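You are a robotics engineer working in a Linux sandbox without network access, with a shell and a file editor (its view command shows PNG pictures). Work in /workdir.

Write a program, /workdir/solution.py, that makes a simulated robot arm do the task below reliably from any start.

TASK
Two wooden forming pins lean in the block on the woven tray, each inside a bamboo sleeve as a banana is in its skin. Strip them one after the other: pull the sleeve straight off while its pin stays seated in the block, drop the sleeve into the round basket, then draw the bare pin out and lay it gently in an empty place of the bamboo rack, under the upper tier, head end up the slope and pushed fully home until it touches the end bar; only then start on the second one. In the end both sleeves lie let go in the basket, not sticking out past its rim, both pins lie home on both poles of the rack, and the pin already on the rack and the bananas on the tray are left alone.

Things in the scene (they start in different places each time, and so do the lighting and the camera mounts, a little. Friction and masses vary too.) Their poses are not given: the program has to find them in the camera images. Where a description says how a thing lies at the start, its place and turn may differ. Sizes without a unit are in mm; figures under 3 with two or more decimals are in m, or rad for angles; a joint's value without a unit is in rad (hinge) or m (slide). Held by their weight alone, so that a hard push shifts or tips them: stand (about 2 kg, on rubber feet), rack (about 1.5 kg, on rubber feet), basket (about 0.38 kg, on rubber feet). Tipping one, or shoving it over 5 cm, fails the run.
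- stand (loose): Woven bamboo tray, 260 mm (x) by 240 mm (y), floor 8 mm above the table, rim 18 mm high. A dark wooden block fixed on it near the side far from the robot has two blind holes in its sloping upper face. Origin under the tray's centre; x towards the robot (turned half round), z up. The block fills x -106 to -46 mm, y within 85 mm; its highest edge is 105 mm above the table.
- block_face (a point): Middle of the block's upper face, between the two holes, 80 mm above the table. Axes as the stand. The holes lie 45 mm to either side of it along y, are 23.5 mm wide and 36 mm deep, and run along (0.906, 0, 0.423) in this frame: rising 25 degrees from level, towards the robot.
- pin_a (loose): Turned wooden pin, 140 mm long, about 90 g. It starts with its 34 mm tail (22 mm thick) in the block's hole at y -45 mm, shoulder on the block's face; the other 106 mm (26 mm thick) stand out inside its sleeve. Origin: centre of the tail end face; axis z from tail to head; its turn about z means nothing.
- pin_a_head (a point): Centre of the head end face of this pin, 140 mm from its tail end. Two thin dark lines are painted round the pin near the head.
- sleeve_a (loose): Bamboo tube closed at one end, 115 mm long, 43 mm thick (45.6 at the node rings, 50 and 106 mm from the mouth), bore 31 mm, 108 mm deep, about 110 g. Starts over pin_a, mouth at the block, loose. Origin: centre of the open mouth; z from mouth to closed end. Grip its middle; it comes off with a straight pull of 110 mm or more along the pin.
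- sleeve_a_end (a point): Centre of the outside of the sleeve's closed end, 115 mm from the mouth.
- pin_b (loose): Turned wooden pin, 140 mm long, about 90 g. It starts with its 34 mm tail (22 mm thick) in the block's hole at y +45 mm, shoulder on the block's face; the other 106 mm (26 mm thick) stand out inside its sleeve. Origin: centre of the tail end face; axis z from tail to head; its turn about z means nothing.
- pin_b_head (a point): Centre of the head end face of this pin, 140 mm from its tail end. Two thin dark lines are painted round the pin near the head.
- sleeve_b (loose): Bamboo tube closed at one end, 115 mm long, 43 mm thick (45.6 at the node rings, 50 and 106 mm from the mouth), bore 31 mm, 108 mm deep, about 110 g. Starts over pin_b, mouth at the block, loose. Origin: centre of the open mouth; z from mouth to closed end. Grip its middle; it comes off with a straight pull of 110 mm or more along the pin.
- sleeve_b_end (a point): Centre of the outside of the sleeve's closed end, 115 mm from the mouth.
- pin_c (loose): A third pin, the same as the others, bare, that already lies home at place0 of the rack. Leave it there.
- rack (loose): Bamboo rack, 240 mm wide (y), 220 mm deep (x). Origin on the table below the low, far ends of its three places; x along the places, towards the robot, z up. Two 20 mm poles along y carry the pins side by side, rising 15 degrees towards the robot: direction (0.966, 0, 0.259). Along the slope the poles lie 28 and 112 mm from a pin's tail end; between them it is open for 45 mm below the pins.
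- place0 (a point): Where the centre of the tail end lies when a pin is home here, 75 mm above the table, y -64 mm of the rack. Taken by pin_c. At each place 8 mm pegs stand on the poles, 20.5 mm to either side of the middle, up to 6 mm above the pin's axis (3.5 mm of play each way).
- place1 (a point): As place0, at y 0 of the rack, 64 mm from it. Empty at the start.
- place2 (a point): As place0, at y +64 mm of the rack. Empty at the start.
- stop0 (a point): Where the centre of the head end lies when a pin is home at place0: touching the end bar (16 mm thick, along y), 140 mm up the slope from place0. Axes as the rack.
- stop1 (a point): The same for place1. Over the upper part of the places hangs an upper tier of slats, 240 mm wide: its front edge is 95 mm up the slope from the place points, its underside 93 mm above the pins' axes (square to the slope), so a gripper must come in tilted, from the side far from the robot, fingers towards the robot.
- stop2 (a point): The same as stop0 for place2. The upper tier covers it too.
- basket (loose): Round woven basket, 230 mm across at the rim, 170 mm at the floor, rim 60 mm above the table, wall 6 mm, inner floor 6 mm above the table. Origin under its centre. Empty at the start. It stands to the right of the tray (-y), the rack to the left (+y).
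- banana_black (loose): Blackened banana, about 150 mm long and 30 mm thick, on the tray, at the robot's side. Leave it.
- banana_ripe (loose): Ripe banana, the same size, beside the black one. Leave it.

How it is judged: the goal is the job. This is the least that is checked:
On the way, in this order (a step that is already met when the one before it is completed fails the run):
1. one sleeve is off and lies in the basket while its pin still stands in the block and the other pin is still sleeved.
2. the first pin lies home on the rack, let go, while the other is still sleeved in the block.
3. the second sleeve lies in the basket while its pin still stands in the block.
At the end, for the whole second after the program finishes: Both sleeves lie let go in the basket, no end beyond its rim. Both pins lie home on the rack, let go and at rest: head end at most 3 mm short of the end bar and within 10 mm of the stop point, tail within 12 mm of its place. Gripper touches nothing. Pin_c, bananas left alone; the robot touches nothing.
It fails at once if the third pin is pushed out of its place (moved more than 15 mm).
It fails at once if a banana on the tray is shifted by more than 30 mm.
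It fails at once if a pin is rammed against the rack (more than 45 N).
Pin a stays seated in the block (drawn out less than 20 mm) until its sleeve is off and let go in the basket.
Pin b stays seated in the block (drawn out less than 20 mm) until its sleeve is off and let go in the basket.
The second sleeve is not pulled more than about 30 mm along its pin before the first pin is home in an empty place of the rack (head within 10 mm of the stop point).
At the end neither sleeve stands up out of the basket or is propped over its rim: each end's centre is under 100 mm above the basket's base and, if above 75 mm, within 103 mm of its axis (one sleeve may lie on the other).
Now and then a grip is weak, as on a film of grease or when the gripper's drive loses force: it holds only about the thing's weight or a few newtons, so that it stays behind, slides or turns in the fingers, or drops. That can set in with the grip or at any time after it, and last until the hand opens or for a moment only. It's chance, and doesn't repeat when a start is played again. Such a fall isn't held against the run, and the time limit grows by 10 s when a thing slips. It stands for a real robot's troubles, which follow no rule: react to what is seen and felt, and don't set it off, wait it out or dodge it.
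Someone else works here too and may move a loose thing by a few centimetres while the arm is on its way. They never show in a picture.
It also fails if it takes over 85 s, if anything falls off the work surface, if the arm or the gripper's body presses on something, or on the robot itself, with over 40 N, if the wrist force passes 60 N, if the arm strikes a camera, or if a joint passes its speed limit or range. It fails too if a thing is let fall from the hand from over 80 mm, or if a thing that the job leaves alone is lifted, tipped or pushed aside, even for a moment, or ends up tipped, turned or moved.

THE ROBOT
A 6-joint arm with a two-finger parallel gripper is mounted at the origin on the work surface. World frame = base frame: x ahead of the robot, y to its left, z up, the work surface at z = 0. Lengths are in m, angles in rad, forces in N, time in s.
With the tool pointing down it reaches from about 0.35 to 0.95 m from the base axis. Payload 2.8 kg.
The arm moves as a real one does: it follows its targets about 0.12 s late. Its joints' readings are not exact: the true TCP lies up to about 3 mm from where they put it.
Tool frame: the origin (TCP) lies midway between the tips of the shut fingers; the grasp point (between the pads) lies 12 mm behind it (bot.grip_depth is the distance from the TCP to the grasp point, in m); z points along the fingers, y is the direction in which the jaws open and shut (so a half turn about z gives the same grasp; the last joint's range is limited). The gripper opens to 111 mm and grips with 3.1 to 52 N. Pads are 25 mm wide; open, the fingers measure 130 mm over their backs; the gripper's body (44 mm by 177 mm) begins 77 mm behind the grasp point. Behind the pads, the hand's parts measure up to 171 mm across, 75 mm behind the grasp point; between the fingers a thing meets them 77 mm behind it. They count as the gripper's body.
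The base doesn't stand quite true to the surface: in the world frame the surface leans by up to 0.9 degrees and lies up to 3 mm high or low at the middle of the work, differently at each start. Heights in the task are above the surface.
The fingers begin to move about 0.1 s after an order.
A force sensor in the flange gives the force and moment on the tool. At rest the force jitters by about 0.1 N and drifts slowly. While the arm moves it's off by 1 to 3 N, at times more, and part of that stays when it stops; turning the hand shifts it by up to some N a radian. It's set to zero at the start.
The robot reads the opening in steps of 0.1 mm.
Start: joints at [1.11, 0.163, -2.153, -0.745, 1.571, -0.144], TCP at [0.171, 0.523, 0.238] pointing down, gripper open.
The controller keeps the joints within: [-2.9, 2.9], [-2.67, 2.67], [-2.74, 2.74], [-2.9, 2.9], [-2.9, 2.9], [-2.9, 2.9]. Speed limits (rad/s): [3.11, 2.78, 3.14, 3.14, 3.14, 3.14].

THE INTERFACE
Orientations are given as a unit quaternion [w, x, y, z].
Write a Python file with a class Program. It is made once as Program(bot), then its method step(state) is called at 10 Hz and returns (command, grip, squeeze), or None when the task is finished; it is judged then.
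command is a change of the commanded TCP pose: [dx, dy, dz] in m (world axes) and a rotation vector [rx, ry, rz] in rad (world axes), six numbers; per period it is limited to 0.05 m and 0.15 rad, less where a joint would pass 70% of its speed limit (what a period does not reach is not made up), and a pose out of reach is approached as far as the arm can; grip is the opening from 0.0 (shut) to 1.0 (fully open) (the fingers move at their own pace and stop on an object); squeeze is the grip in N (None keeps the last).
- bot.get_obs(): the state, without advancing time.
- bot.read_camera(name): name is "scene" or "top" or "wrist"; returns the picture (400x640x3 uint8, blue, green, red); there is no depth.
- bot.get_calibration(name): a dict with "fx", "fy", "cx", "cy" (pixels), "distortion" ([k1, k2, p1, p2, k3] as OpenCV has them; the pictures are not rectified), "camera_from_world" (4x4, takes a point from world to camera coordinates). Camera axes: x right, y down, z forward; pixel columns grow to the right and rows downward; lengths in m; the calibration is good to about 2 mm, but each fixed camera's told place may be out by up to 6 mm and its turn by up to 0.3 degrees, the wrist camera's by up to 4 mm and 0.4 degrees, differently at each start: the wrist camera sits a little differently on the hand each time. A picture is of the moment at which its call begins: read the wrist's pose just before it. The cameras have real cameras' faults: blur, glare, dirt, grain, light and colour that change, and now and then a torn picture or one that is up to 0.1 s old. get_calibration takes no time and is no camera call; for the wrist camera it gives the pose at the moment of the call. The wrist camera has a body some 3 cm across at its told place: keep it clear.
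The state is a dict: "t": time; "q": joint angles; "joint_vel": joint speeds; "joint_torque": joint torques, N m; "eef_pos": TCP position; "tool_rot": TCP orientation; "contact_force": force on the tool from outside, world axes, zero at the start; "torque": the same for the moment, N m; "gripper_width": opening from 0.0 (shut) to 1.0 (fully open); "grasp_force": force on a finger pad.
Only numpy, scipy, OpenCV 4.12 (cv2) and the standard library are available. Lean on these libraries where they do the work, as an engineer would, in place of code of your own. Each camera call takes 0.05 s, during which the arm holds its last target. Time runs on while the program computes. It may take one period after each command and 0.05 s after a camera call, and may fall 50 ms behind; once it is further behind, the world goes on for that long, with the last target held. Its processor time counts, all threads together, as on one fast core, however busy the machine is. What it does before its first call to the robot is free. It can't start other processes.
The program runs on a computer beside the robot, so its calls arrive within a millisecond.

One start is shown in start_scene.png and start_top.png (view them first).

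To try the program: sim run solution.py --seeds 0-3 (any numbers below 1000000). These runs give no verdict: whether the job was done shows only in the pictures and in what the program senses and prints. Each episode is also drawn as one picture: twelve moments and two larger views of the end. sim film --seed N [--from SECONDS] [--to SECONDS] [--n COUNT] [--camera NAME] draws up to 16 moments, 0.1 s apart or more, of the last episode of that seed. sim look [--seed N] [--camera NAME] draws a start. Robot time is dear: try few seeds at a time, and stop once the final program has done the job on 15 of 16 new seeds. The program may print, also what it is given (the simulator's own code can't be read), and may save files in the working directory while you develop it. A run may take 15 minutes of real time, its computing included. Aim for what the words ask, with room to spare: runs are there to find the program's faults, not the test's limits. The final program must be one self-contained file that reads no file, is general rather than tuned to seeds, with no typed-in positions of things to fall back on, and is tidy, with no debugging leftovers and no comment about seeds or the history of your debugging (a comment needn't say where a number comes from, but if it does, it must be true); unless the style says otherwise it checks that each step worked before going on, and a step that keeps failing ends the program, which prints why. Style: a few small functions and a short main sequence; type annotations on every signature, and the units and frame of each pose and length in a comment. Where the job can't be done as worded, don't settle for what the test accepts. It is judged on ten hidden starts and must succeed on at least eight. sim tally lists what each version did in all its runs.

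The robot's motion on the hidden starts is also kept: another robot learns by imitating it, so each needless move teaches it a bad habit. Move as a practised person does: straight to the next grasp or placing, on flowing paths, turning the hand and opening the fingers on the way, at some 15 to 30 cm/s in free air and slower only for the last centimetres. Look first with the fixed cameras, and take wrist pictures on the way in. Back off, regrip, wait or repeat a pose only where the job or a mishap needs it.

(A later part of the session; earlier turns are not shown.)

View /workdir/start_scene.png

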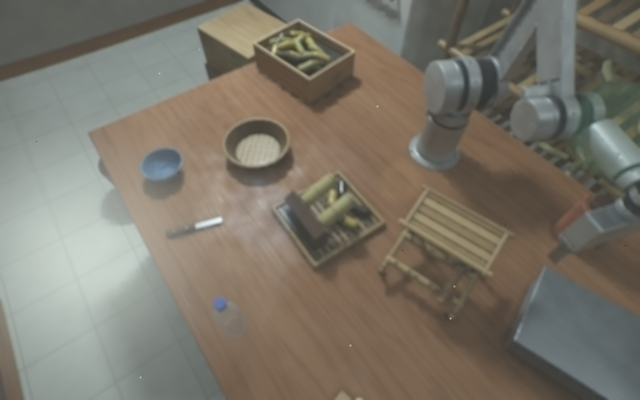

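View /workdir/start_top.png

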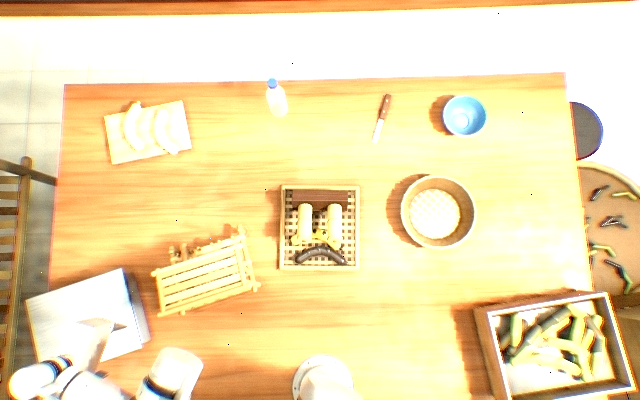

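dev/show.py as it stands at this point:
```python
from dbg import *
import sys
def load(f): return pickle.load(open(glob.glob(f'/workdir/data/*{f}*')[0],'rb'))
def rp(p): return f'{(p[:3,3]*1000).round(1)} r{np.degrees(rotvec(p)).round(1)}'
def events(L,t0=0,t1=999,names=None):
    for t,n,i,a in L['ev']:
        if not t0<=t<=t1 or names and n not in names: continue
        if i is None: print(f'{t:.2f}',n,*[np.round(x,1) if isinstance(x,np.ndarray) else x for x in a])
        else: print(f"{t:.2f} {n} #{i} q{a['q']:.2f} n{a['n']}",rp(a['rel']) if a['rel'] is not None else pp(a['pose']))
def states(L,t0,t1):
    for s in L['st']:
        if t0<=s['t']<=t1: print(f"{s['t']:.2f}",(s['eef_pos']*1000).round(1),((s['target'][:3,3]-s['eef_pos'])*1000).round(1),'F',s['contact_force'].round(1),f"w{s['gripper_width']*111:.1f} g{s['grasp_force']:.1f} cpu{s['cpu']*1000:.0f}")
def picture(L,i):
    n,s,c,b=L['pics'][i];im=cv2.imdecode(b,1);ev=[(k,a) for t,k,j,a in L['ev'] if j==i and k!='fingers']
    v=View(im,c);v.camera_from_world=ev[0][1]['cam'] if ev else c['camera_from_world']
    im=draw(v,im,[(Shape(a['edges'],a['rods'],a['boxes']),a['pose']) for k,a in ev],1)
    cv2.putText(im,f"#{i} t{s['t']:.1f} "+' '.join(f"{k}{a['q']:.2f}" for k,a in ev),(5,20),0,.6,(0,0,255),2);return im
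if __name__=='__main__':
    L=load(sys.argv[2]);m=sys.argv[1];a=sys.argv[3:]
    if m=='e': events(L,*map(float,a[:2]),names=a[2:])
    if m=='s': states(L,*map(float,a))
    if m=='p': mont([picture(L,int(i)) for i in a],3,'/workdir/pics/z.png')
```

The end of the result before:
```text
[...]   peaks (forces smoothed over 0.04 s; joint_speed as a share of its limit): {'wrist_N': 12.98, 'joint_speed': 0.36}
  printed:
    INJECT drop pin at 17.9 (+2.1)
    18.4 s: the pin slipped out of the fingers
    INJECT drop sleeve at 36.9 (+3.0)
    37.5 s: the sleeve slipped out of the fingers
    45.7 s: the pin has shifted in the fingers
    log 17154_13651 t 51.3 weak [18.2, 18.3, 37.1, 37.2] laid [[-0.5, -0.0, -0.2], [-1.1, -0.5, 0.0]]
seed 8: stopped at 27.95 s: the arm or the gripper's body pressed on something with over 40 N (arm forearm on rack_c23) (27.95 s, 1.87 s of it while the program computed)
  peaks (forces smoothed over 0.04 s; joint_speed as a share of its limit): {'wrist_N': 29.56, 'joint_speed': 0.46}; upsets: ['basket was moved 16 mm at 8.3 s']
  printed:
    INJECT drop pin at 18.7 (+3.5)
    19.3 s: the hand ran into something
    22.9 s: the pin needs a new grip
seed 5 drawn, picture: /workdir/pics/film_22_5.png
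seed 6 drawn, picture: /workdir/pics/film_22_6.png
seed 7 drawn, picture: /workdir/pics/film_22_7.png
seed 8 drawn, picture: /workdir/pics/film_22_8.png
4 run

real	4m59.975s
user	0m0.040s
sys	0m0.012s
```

View /workdir/pics/film_22_5.png

View /workdir/pics/film_22_8.png

View /workdir/pics/film_22_6.png

View /workdir/pics/film_22_7.png

```bash
cd /workdir/dev; python3 show.py e 17200 8 18 | grep -v basket;python3 show.py e 17200 36 45| grep -v basket; python3 show.py e 17200 51 55; echo; python3 show.py e 17154 18 28;  python3 show.py e 17154 37 48
```

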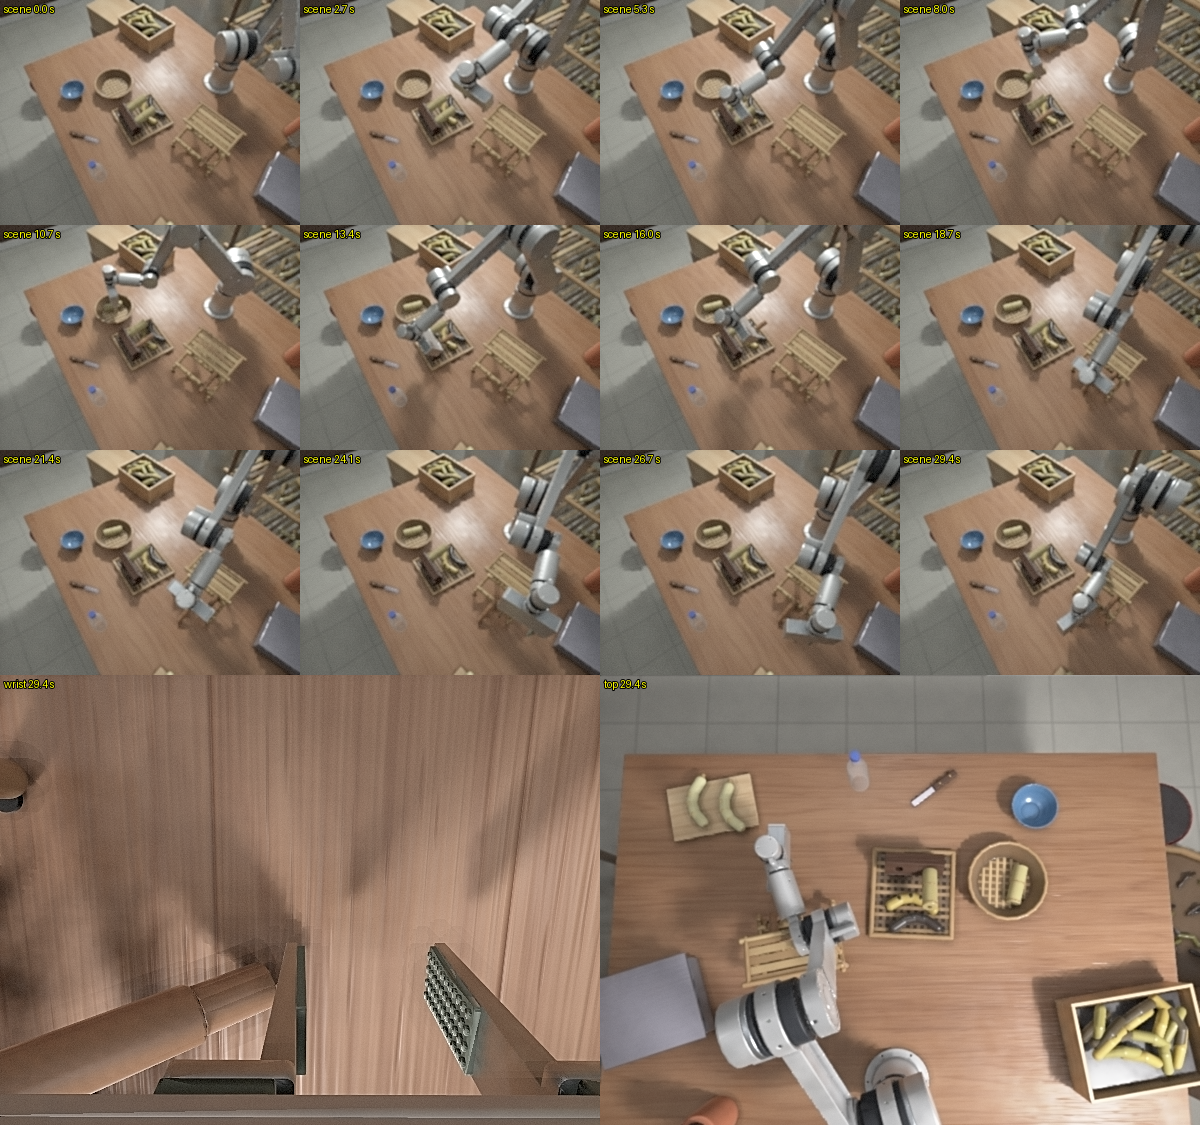

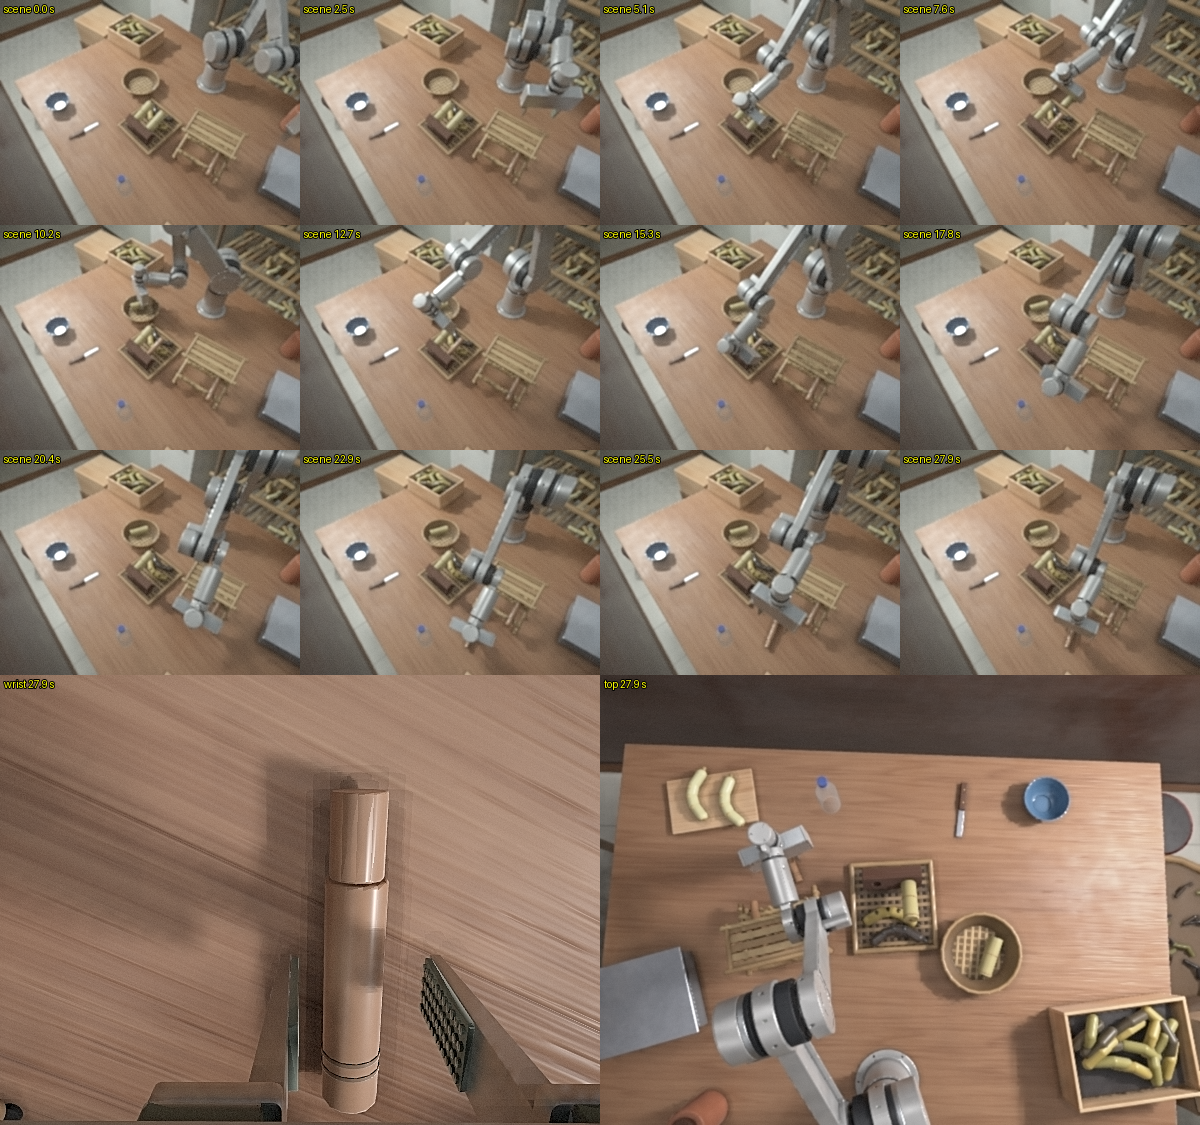

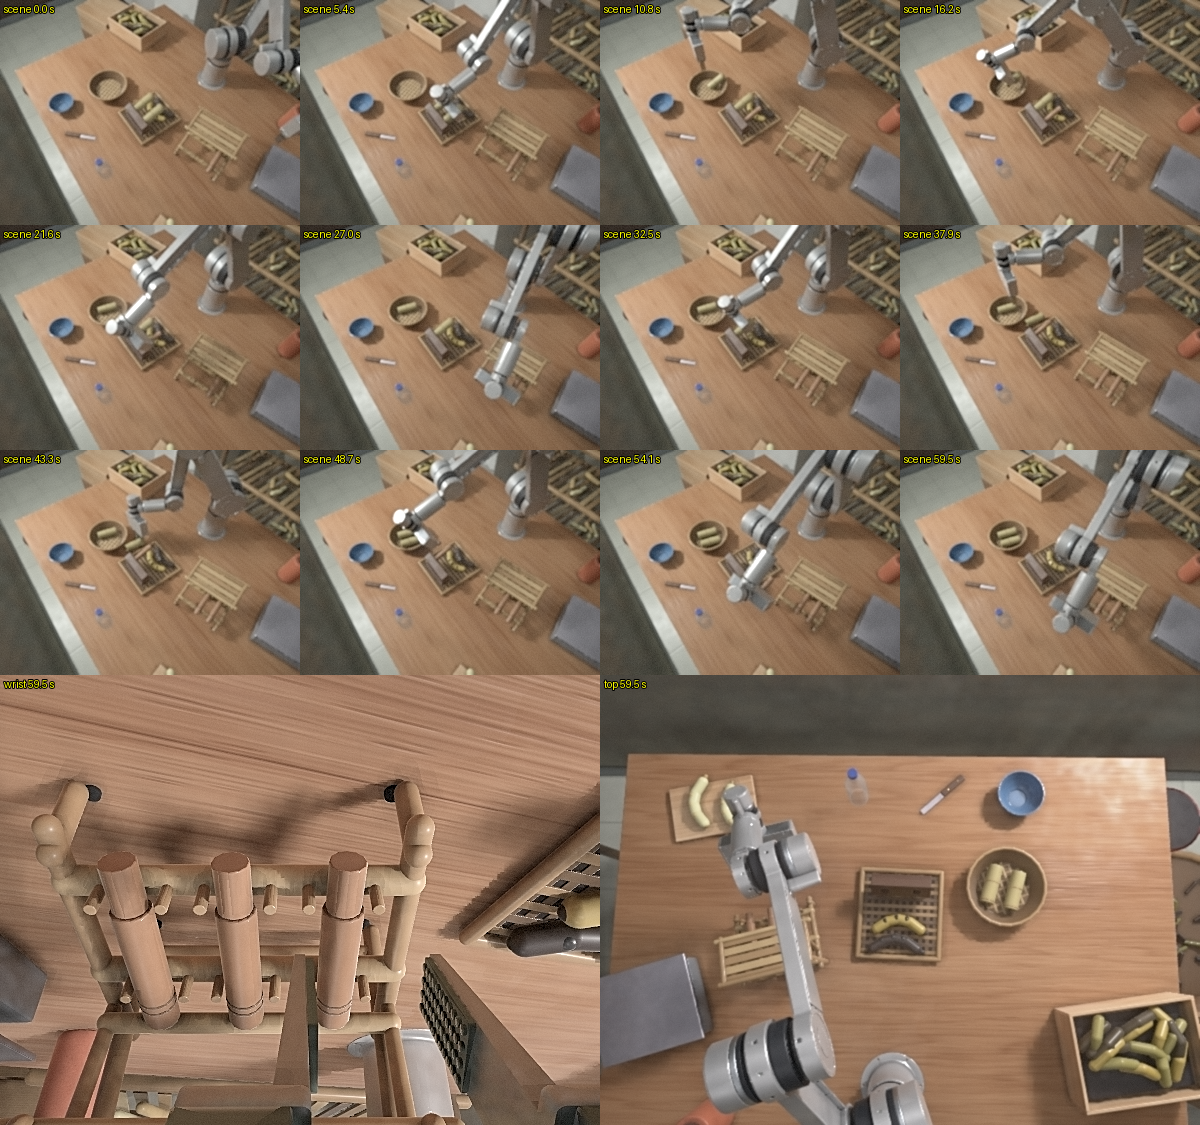

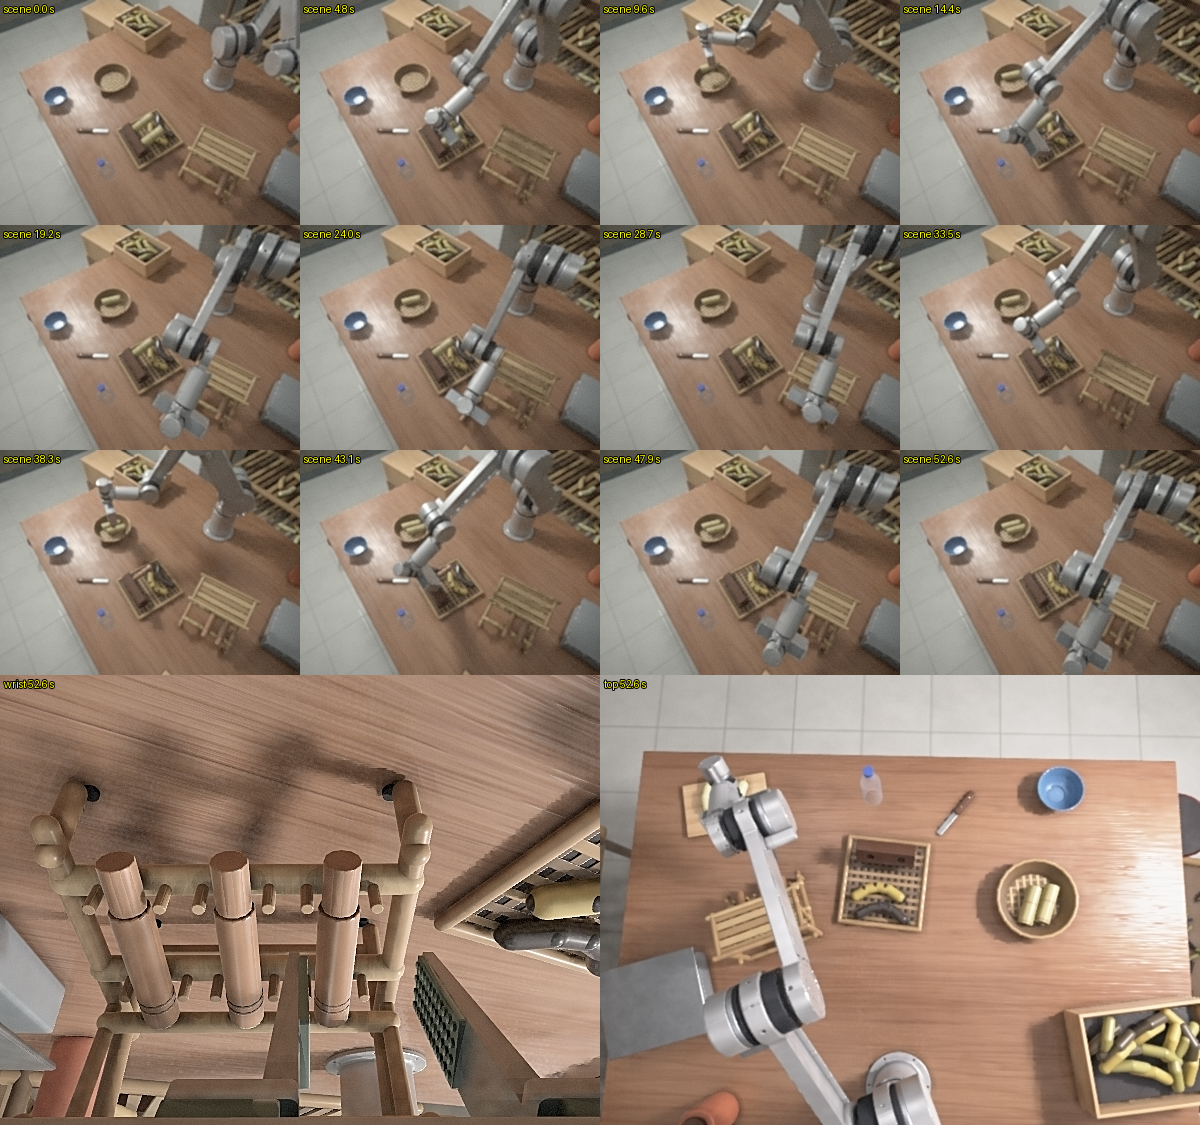

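```text
8.00 in_hand #23 q0.43 n68 [ 0.5  0.1 -0.7] r[-0.  -0.9  0. ]
8.25 in_hand #24 q0.42 n68 [ 0.5  0.  -0.5] r[-0.  -0.9  0.1]
8.50 in_hand #25 q0.36 n68 [ 0.5  0.1 -0.7] r[-0.  -0.9  0. ]
8.75 in_hand #26 q0.12 n96 [ 67.6   0.5 -17.8] r[-0.  31.  -0.1]
8.75 RECOVER sleeve
9.15 FIND sleeve
10.55 stand #27 q0.52 n136 [498.3 -17.3   6.6] yaw 177.9 tilt [ 0.2 -0.4]
10.55 in_hole #27 q0.00 n0 [ 0. -0. -0.] r[ 0. -0. -0.]
10.55 _rods #27 q0.46 n124 [ 573.3 -322.6   23.8] yaw 170.4 tilt [27.1 -3.3]
10.55 _rods #27 q0.39 n102 [ 575.7 -323.1   24.5] yaw 170.3 tilt [22.  -4.4]
10.55 _rods #27 q0.35 n120 [ 541.3 -463.1   40.9] yaw 0.3 tilt [ 1.9 -0. ]
10.55 _rods #27 q0.31 n144 [ 558.8 -378.5   58.3] yaw 20.1 tilt [1.3 0.5]
10.55 TAKE_LOOSE sleeve
11.74 lying #28 q0.46 n144 [ 573.1 -322.7   23.6] yaw 170.3 tilt [27.  -4.6]
11.99 lying #29 q0.46 n144 [ 572.  -321.9   22.6] yaw 170.3 tilt [27.4 -4.6]
12.24 lying #30 q0.45 n144 [ 573.  -322.7   23.2] yaw 170.3 tilt [26.9 -4.6]
12.49 lying #31 q0.48 n142 [ 572.9 -323.    23.5] yaw 170.1 tilt [26.8 -4.6]
12.74 lying #32 q0.46 n140 [ 573.5 -323.2   24.6] yaw 170.1 tilt [26.7 -4.6]
12.99 lying #33 q0.45 n155 [ 572.9 -323.1   24. ] yaw 170.1 tilt [27.6 -4.8]
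13.24 lying #34 q0.45 n155 [ 572.8 -323.2   24.1] yaw 170.2 tilt [27.4 -4.8]
13.49 lying #35 q0.46 n155 [ 573.1 -323.2   24.4] yaw 170.2 tilt [27.4 -4.7]
13.74 lying #36 q0.44 n155 [ 573.  -323.1   24.3] yaw 170.2 tilt [27.5 -4.7]
13.99 lying #37 q0.44 n145 [ 572.9 -323.5   24.2] yaw 169.9 tilt [27.6 -4.8]
14.24 lying #38 q0.47 n121 [ 573.5 -323.5   24.7] yaw 169.7 tilt [28.4 -4.9]
14.49 lying #39 q0.45 n114 [ 573.8 -323.6   24.9] yaw 169.8 tilt [28.3 -5. ]
14.74 lying #40 q0.43 n107 [ 573.9 -323.7   25. ] yaw 169.6 tilt [28.6 -5.2]
14.99 lying #41 q0.44 n104 [ 574.1 -323.8   25.1] yaw 169.6 tilt [28.7 -5.2]
15.09 GRIP sleeve
15.59 DROP_IN_BASKET sleeve
15.74 in_hand #42 q0.40 n68 [ 0.5 -0.2 -0.7] r[-0.  -0.3  0.1]
15.99 in_hand #43 q0.38 n68 [ 0.3 -0.3 -0.7] r[-0.  -0.6  0.1]
16.24 in_hand #44 q0.36 n68 [ 0.6 -0.3 -0.6] r[-0.  -0.2  0.1]
16.49 in_hand #45 q0.37 n68 [ 0.6  0.1 -0. ] r[-0.  -0.   0.1]
16.74 in_hand #46 q0.37 n68 [ 0.7 -0.  -0.3] r[-0.  -0.1  0. ]
16.99 in_hand #47 q0.35 n68 [ 0.8 -0.  -0. ] r[-0.   0.3  0.1]
17.24 in_hand #48 q0.40 n68 [ 0.9  0.  -0.3] r[0.  0.2 0. ]
17.49 in_hand #49 q0.43 n68 [ 1.   0.1 -0.3] r[0.  0.2 0. ]
17.74 in_hand #50 q0.46 n68 [ 0.9  0.2 -0.5] r[ 0.  0. -0.]
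17.99 in_hand #51 q0.45 n68 [ 0.8  0.2 -0.4] r[ 0. -0. -0.]
36.14 in_hand #106 q0.21 n91 [ 5.5  0.1 13.9] r[-0.  -1.1  0. ]
36.39 in_hand #107 q0.06 n65 [ 0.5  0.1 -2.4] r[-0. -2.  0.]
36.39 RECOVER sleeve
36.79 FIND sleeve
38.09 stand #108 q0.50 n200 [498.  -16.6   4.9] yaw 178.1 tilt [ 0.4 -0.2]
38.09 in_hole #108 q0.10 n76 [ 1.5 -0.1  0.1] r[ 0.  -0.2 -0.4]
38.09 _rods #108 q0.52 n158 [ 625.9 -371.    29. ] yaw 165.8 tilt [-0.5  0.1]
38.09 _rods #108 q0.54 n139 [ 536.8 -192.1   18.6] yaw 172.9 tilt [ 2.3 -0.3]
38.09 _rods #108 q0.49 n129 [ 435.1 -180.2   28.1] yaw 353.2 tilt [ 2.7 -0.2]
38.09 _rods #108 q0.42 n102 [ 485.4 -186.2   26.6] yaw 172.9 tilt [ 1.2 -0.1]
38.09 TAKE_LOOSE sleeve
39.49 lying #109 q0.50 n146 [ 535.9 -191.8   17.1] yaw 172.8 tilt [ 2.5 -0.3]
39.74 lying #110 q0.48 n146 [ 534.7 -191.4   15.3] yaw 173.0 tilt [ 2.9 -0.4]
39.99 lying #111 q0.49 n104 [ 535.3 -192.3   15.5] yaw 172.9 tilt [ 3.3 -0.4]
40.24 lying #112 q0.42 n104 [ 537.2 -193.1   18.5] yaw 172.9 tilt [ 3.2 -0.4]
40.49 lying #113 q0.44 n131 [ 538.2 -193.    20.6] yaw 172.9 tilt [ 3.3 -0.4]
40.84 lying #114 q0.52 n107 [ 538.2 -193.    21.6] yaw 172.7 tilt [ 2.7 -0.3]
41.09 lying #115 q0.47 n112 [ 538.6 -193.    23.4] yaw 172.6 tilt [ 1.6 -0.2]
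41.34 lying #116 q0.47 n140 [ 539.4 -193.    24.4] yaw 173.1 tilt [-0.7  0.1]
41.59 lying #117 q0.45 n142 [ 539.  -193.3   24. ] yaw 172.9 tilt [-0.7  0.1]
41.84 lying #118 q0.48 n140 [ 538.7 -193.6   23.7] yaw 172.7 tilt [-0.5  0.1]
42.09 lying #119 q0.47 n140 [ 538.8 -193.6   24.2] yaw 172.6 tilt [-0.5  0.1]
42.34 lying #120 q0.44 n140 [ 538.9 -193.7   24.1] yaw 172.6 tilt [-0.2  0. ]
42.59 lying #121 q0.43 n140 [ 538.9 -193.6   23.9] yaw 172.6 tilt [-0.2  0. ]
42.84 lying #122 q0.40 n138 [ 538.9 -193.6   24.1] yaw 172.7 tilt [-0.3  0. ]
43.04 GRIP sleeve
43.54 DROP_IN_BASKET sleeve
43.69 in_hand #123 q0.39 n103 [35.8  0.4 11.7] r[0.  0.5 0.1]
43.94 in_hand #124 q0.41 n103 [35.8  0.4 11.7] r[0.  0.6 0.1]
44.19 in_hand #125 q0.40 n103 [35.8  0.4 11.7] r[-0.   0.5  0. ]
44.44 in_hand #126 q0.41 n102 [35.9  0.5 11.6] r[0.  0.7 0. ]
44.69 in_hand #127 q0.39 n102 [36.2  0.5 11.3] r[0.  0.9 0. ]
44.94 in_hand #128 q0.34 n103 [36.2  0.3 11.1] r[-0.   0.6  0.1]
51.24 in_hand #150 q0.67 n5 [-0.5 -0.1  1.5] r[0.  1.2 0. ]
51.49 in_hand #151 q0.58 n9 [-0.6 -0.1  2. ] r[0.  1.4 0. ]
51.74 in_hand #152 q0.27 n38 [-0.8  0.   2.1] r[0.  1.3 0. ]
51.99 in_hand #153 q0.24 n57 [-3.4  0.   2.7] r[0.  0.9 0.1]
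52.24 in_hand #154 q0.24 n58 [-2.9  0.2  3.1] r[0.  1.3 0. ]
52.49 in_hand #155 q0.24 n57 [-2.4  0.7  1.5] r[0.  1.6 0.1]
52.74 in_hand #156 q0.35 n58 [0.5 0.5 4.8] r[-0.   7.4 -0. ]
52.74 rack #156 q0.35 n133 [507.9 353.2   8.2] yaw 194.7 tilt [ 0.1 -0.4]
52.99 in_hand #157 q0.26 n58 [-2.6  0.2  2.3] r[-0.   1.3 -0. ]
52.99 rack #157 q0.33 n206 [506.3 354.1   7.6] yaw 195.3 tilt [ 0.3 -0.2]
53.24 in_hand #158 q0.38 n57 [0.8 0.3 4.1] r[-0.   7.2 -0. ]
53.24 RECOVER pin
53.64 in_hand #159 q0.25 n60 [ 3.8 -0.1  1.7] r[-0.   7.3 -0. ]
53.64 in_hand #160 q0.27 n60 [ 3.7 -0.1  1.7] r[-0.   7.3 -0. ]
53.64 LAY_ON_RACK pin
53.89 in_hand #161 q0.26 n60 [ 3.7 -0.2  1.6] r[-0.   7.1 -0. ]
53.89 rack #161 q0.41 n353 [505.5 354.5   6.7] yaw 194.9 tilt [ 0.4 -0.3]
54.14 in_hand #162 q0.26 n61 [ 3.7 -0.1  1.7] r[-0.   7.2 -0. ]
54.14 rack #162 q0.41 n359 [505.7 354.4   6.7] yaw 194.9 tilt [ 0.4 -0.3]
54.39 in_hand #163 q0.25 n60 [ 3.7 -0.1  1.6] r[-0.   7.2 -0. ]
54.39 rack #163 q0.39 n376 [505.3 354.6   6.6] yaw 195.0 tilt [ 0.4 -0.3]
54.64 in_hand #164 q0.29 n61 [ 3.6 -0.1  1.8] r[-0.   7.2 -0. ]
54.64 rack #164 q0.37 n389 [505.4 354.6   6.5] yaw 195.1 tilt [ 0.4 -0.2]
54.89 in_hand #165 q0.24 n61 [3.3 0.2 2.9] r[-0.   7.2 -0. ]
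54.89 rack #165 q0.36 n347 [504.8 354.8   6.3] yaw 195.3 tilt [ 0.5 -0.3]

18.18 in_hand #55 q0.50 n55 [-5.   0.2  0.7] r[-0.  -0.6 -0. ]
18.18 rack #55 q0.51 n315 [556.6 414.4   9.5] yaw 202.1 tilt [-0.3 -0.6]
18.43 in_hand #56 q0.11 n97 [33.6 -0.1 -8.9] r[ 0.  33.1  0.1]
18.43 rack #56 q0.47 n262 [556.2 414.7   8.9] yaw 201.9 tilt [-0.2 -0.7]
18.43 RECOVER pin
18.83 FIND pin
20.73 stand #57 q0.75 n61 [588.1  60.3   5.4] yaw 175.7 tilt [-0. -0.]
20.73 rack #57 q0.57 n113 [555.8 414.7   8.6] yaw 202.1 tilt [ 0.1 -0. ]
20.73 in_hole #57 q0.12 n3 [-0.  -0.2 -0.2] r[-0.   0.2 -0.3]
20.73 _rods #57 q0.56 n122 [719.  329.9  21. ] yaw 197.6 tilt [-2.  -0.6]
20.73 _rods #57 q0.38 n121 [733.6 331.6   7.6] yaw 195.8 tilt [6.7 2.5]
20.73 _rods #57 q0.38 n82 [610.5 200.6  24.1] yaw 175.9 tilt [ 1.  -0.1]
20.73 _rods #57 q0.33 n118 [718.  357.4  26.3] yaw 196.7 tilt [1.8 0.5]
20.73 TAKE_LOOSE pin
21.40 lying #58 q0.53 n129 [718.9 329.6  20.5] yaw 197.7 tilt [-2.3 -0.7]
21.65 lying #59 q0.54 n129 [718.9 329.6  20.3] yaw 197.7 tilt [-2.2 -0.7]
21.90 lying #60 q0.55 n129 [718.9 329.6  21.1] yaw 197.5 tilt [-2.  -0.6]
22.15 lying #61 q0.51 n134 [719.  329.7  20.5] yaw 197.3 tilt [-1.2 -0.4]
22.50 lying #62 q0.51 n135 [719.2 330.1  20.3] yaw 197.4 tilt [-0.9 -0.3]
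22.75 lying #63 q0.51 n135 [719.1 330.1  19.8] yaw 197.4 tilt [-0.9 -0.3]
23.00 lying #64 q0.50 n135 [719.2 330.2  20.1] yaw 197.5 tilt [-0.8 -0.3]
23.25 lying #65 q0.48 n135 [719.4 330.2  20.1] yaw 197.5 tilt [-0.8 -0.3]
23.50 lying #66 q0.36 n132 [718.8 330.3  18.8] yaw 197.7 tilt [-2.  -0.6]
23.75 lying #67 q0.41 n128 [718.6 330.1  18.4] yaw 197.6 tilt [-1.8 -0.6]
24.00 lying #68 q0.41 n118 [718.7 330.   18. ] yaw 197.5 tilt [-1.1 -0.3]
24.25 lying #69 q0.59 n98 [719.7 330.   19. ] yaw 197.0 tilt [0.2 0.1]
24.45 GRIP pin
24.95 LAY_ON_RACK pin
25.10 in_hand #70 q0.51 n62 [-0.3  0.1  7.8] r[-0.  -2.3 -0. ]
25.35 in_hand #71 q0.51 n62 [-0.3  0.1  7.9] r[-0.  -2.3 -0.1]
25.60 in_hand #72 q0.50 n61 [0.1 0.3 7.2] r[ 0.  -1.8  0.1]
25.85 in_hand #73 q0.52 n61 [0.1 0.3 7.2] r[ 0.  -1.8  0. ]
26.10 in_hand #74 q0.46 n62 [-0.3  0.3  8.3] r[-0.  -2.3 -0.1]
26.35 in_hand #75 q0.43 n62 [-0.4  0.1  8.1] r[-0.  -2.4 -0.1]
26.35 rack #75 q0.55 n109 [558.7 413.9  10. ] yaw 202.4 tilt [ 0.  -0.1]
26.60 in_hand #76 q0.39 n62 [-0.4  0.2  8.2] r[-0.  -2.4 -0.1]
26.60 rack #76 q0.50 n170 [557.4 414.6   9.1] yaw 202.1 tilt [-0.3 -0.6]
26.85 in_hand #77 q0.44 n61 [0.3 0.3 6.8] r[ 0.  -1.6  0. ]
26.85 rack #77 q0.34 n218 [551.5 417.9   6.9] yaw 202.1 tilt [ 0.3 -0.5]
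27.10 in_hand #78 q0.46 n62 [0.2 0.4 7. ] r[-0.  -1.7 -0. ]
27.10 rack #78 q0.49 n216 [555.5 414.9   7.8] yaw 202.0 tilt [ 0.3 -0.4]
27.35 in_hand #79 q0.43 n61 [0.4 0.5 7.3] r[ 0.  -1.4  0. ]
27.35 rack #79 q0.47 n231 [555.6 415.1   7.7] yaw 202.0 tilt [ 0.1 -0.5]
27.60 in_hand #80 q0.47 n61 [0.4 0.4 7.2] r[ 0.  -1.4  0. ]
27.60 rack #80 q0.46 n238 [555.6 415.3   7.5] yaw 202.0 tilt [ 0.1 -0.4]
27.85 in_hand #81 q0.46 n61 [0.4 0.3 7.1] r[ 0.  -1.4  0. ]
27.85 rack #81 q0.47 n229 [555.8 415.4   7.4] yaw 202.0 tilt [ 0.1 -0.5]
37.00 in_hand #106 q0.47 n69 [0.4 0.5 0.3] r[ 0.  -0.6 -0. ]
37.25 in_hand #107 q0.15 n78 [ 2.3  0.3 -1. ] r[ 0.  -1.6 -0.1]
37.50 in_hand #108 q0.18 n114 [37.7  0.5 -3.6] r[-0.  16.5 -0.1]
37.50 basket #108 q0.41 n63 [ 544.  -393.    -7.3] yaw 2.3 tilt [-0.1 -0.2]
37.50 RECOVER sleeve
37.90 FIND sleeve
39.40 basket #109 q0.48 n151 [ 541.8 -388.2   -4.6] yaw 1.1 tilt [-0.1 -0.3]
39.40 in_hole #109 q0.00 n0 [0. 0. 0.] r[ 0.  0. -0.]
39.40 _rods #109 q0.55 n156 [ 583.7 -441.2   19.3] yaw 162.8 tilt [1.3 0.3]
39.40 _rods #109 q0.52 n156 [ 577.9 -388.8   19.7] yaw 164.2 tilt [ 1.4 -0.4]
39.40 _rods #109 q0.38 n156 [ 488.9 -413.6   16.5] yaw 345.8 tilt [-8.2  3.1]
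39.40 _rods #109 q0.37 n156 [ 446.9 -398.    23.1] yaw 347.0 tilt [-12.1   4.3]
39.40 TAKE_FROM_BLOCK pin
40.88 stand #110 q0.51 n138 [585.1  59.4   2.3] yaw 176.2 tilt [-0.3 -0.1]
40.88 in_hole #110 q0.28 n53 [ 0.7 -0.4  0.3] r[-0.   0.3  0.4]
41.13 stand #111 q0.52 n186 [585.8  60.3   2.8] yaw 176.0 tilt [-0.3 -0.8]
41.13 in_hole #111 q0.32 n83 [-2.5 -0.4  0.2] r[-0.   0.2  0.3]
41.38 stand #112 q0.47 n205 [586.1  60.5   3.2] yaw 175.8 tilt [-0.3 -0.7]
41.38 in_hole #112 q0.31 n86 [-2.4 -0.4 -0.1] r[-0.   0.4  0.2]
41.63 stand #113 q0.40 n177 [586.2  60.9   3.7] yaw 175.9 tilt [-0.2 -0.7]
41.63 in_hole #113 q0.32 n86 [-2.7 -0.1 -0.2] r[-0.   0.2  0.3]
41.88 stand #114 q0.50 n176 [587.   60.7   3.6] yaw 175.8 tilt [-0.3 -0.9]
41.88 in_hole #114 q0.48 n81 [-2.   0.1 -0.2] r[-0.   0.1  0.1]
42.13 stand #115 q0.53 n171 [586.6  60.5   3.3] yaw 175.8 tilt [-0.2 -0.7]
42.13 in_hole #115 q0.54 n82 [-2.7  0.2  0.1] r[-0.  -0.3 -0. ]
42.38 stand #116 q0.56 n206 [587.2  60.2   3.7] yaw 175.7 tilt [-0.1 -0.7]
42.38 in_hole #116 q0.56 n80 [-3.   0.3  0.2] r[-0.  -0.3 -0.2]
42.63 stand #117 q0.53 n190 [587.1  60.2   1.1] yaw 175.7 tilt [-0.1 -0.7]
42.63 in_hole #117 q0.53 n72 [-3.4 -0.   0.1] r[ 0.  -0.2 -0.1]
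42.88 stand #118 q0.49 n153 [585.8  60.2   1.1] yaw 175.7 tilt [-0.1 -0.6]
42.88 in_hole #118 q0.56 n46 [-2.  -0.1  0.2] r[-0.  -0.3 -0.1]
43.13 stand #119 q0.49 n116 [587.6  59.9   4.1] yaw 175.9 tilt [-0.2 -0.6]
43.13 in_hole #119 q0.64 n30 [-0.5 -0.1  0.3] r[-0.  -0.4 -0.1]
43.23 GRIP pin
43.83 LAY_ON_RACK pin
43.98 in_hand #120 q0.88 n4 [-0.3 -0.   0.3] r[0.  0.1 0. ]
44.23 in_hand #121 q0.89 n4 [-0.2 -0.   0.5] r[0.  0.2 0. ]
44.48 in_hand #122 q0.85 n4 [-0.1 -0.   0.6] r[0.  0.2 0. ]
44.73 in_hand #123 q0.27 n35 [-3.8  0.   2.1] r[-0.  -0.2 -0. ]
44.98 in_hand #124 q0.26 n57 [-1.9  0.4  1.3] r[0.  1.5 0.1]
45.23 in_hand #125 q0.38 n58 [-1.9  0.5  7.2] r[-0.   6.2 -0.1]
45.48 in_hand #126 q0.29 n57 [-1.1  0.  -0.2] r[0.  1.3 0.1]
45.48 rack #126 q0.43 n110 [554.4 414.4   8.3] yaw 202.5 tilt [-0.4 -0.3]
45.73 in_hand #127 q0.37 n58 [-1.8  0.5  6.9] r[-0.   6.3 -0.1]
45.73 RECOVER pin
46.13 in_hand #128 q0.36 n60 [1.2 0.4 5.5] r[-0.   7.  -0.1]
46.13 in_hand #129 q0.36 n59 [1.  0.3 5.2] r[-0.   6.8 -0.1]
46.13 LAY_ON_RACK pin
46.38 in_hand #130 q0.37 n59 [1.  0.5 5.7] r[-0.1  6.8 -0.2]
46.38 rack #130 q0.47 n280 [554.7 414.5   8.7] yaw 201.8 tilt [-0.1 -0.6]
46.63 in_hand #131 q0.34 n59 [1.  0.5 5.6] r[-0.1  6.8 -0.2]
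46.63 rack #131 q0.46 n284 [555.1 414.4   8.9] yaw 201.7 tilt [-0.2 -0.7]
46.88 in_hand #132 q0.33 n57 [0.6 0.4 5.5] r[-0.1  6.6 -0.2]
46.88 rack #132 q0.47 n300 [554.6 414.5   8.8] yaw 201.9 tilt [-0.2 -0.6]
47.13 in_hand #133 q0.34 n57 [0.4 0.4 5.3] r[-0.   6.4 -0.1]
47.13 rack #133 q0.46 n332 [555.2 414.2   9.2] yaw 202.0 tilt [-0.3 -0.6]
47.38 in_hand #134 q0.39 n58 [-1.2  0.6  6.8] r[-0.   6.8 -0.1]
47.38 rack #134 q0.44 n366 [555.5 414.1   9.2] yaw 202.1 tilt [-0.3 -0.5]
47.63 in_hand #135 q0.44 n58 [-1.4  0.6  7.3] r[-0.   6.9 -0.1]
47.63 rack #135 q0.44 n362 [551.3 420.    8.9] yaw 202.6 tilt [-0.3 -0.6]
47.88 in_hand #136 q0.37 n59 [1.2 0.6 6.2] r[-0.1  7.2 -0.2]
47.88 rack #136 q0.46 n314 [555.5 414.4   8.9] yaw 201.9 tilt [-0.1 -0.6]
```

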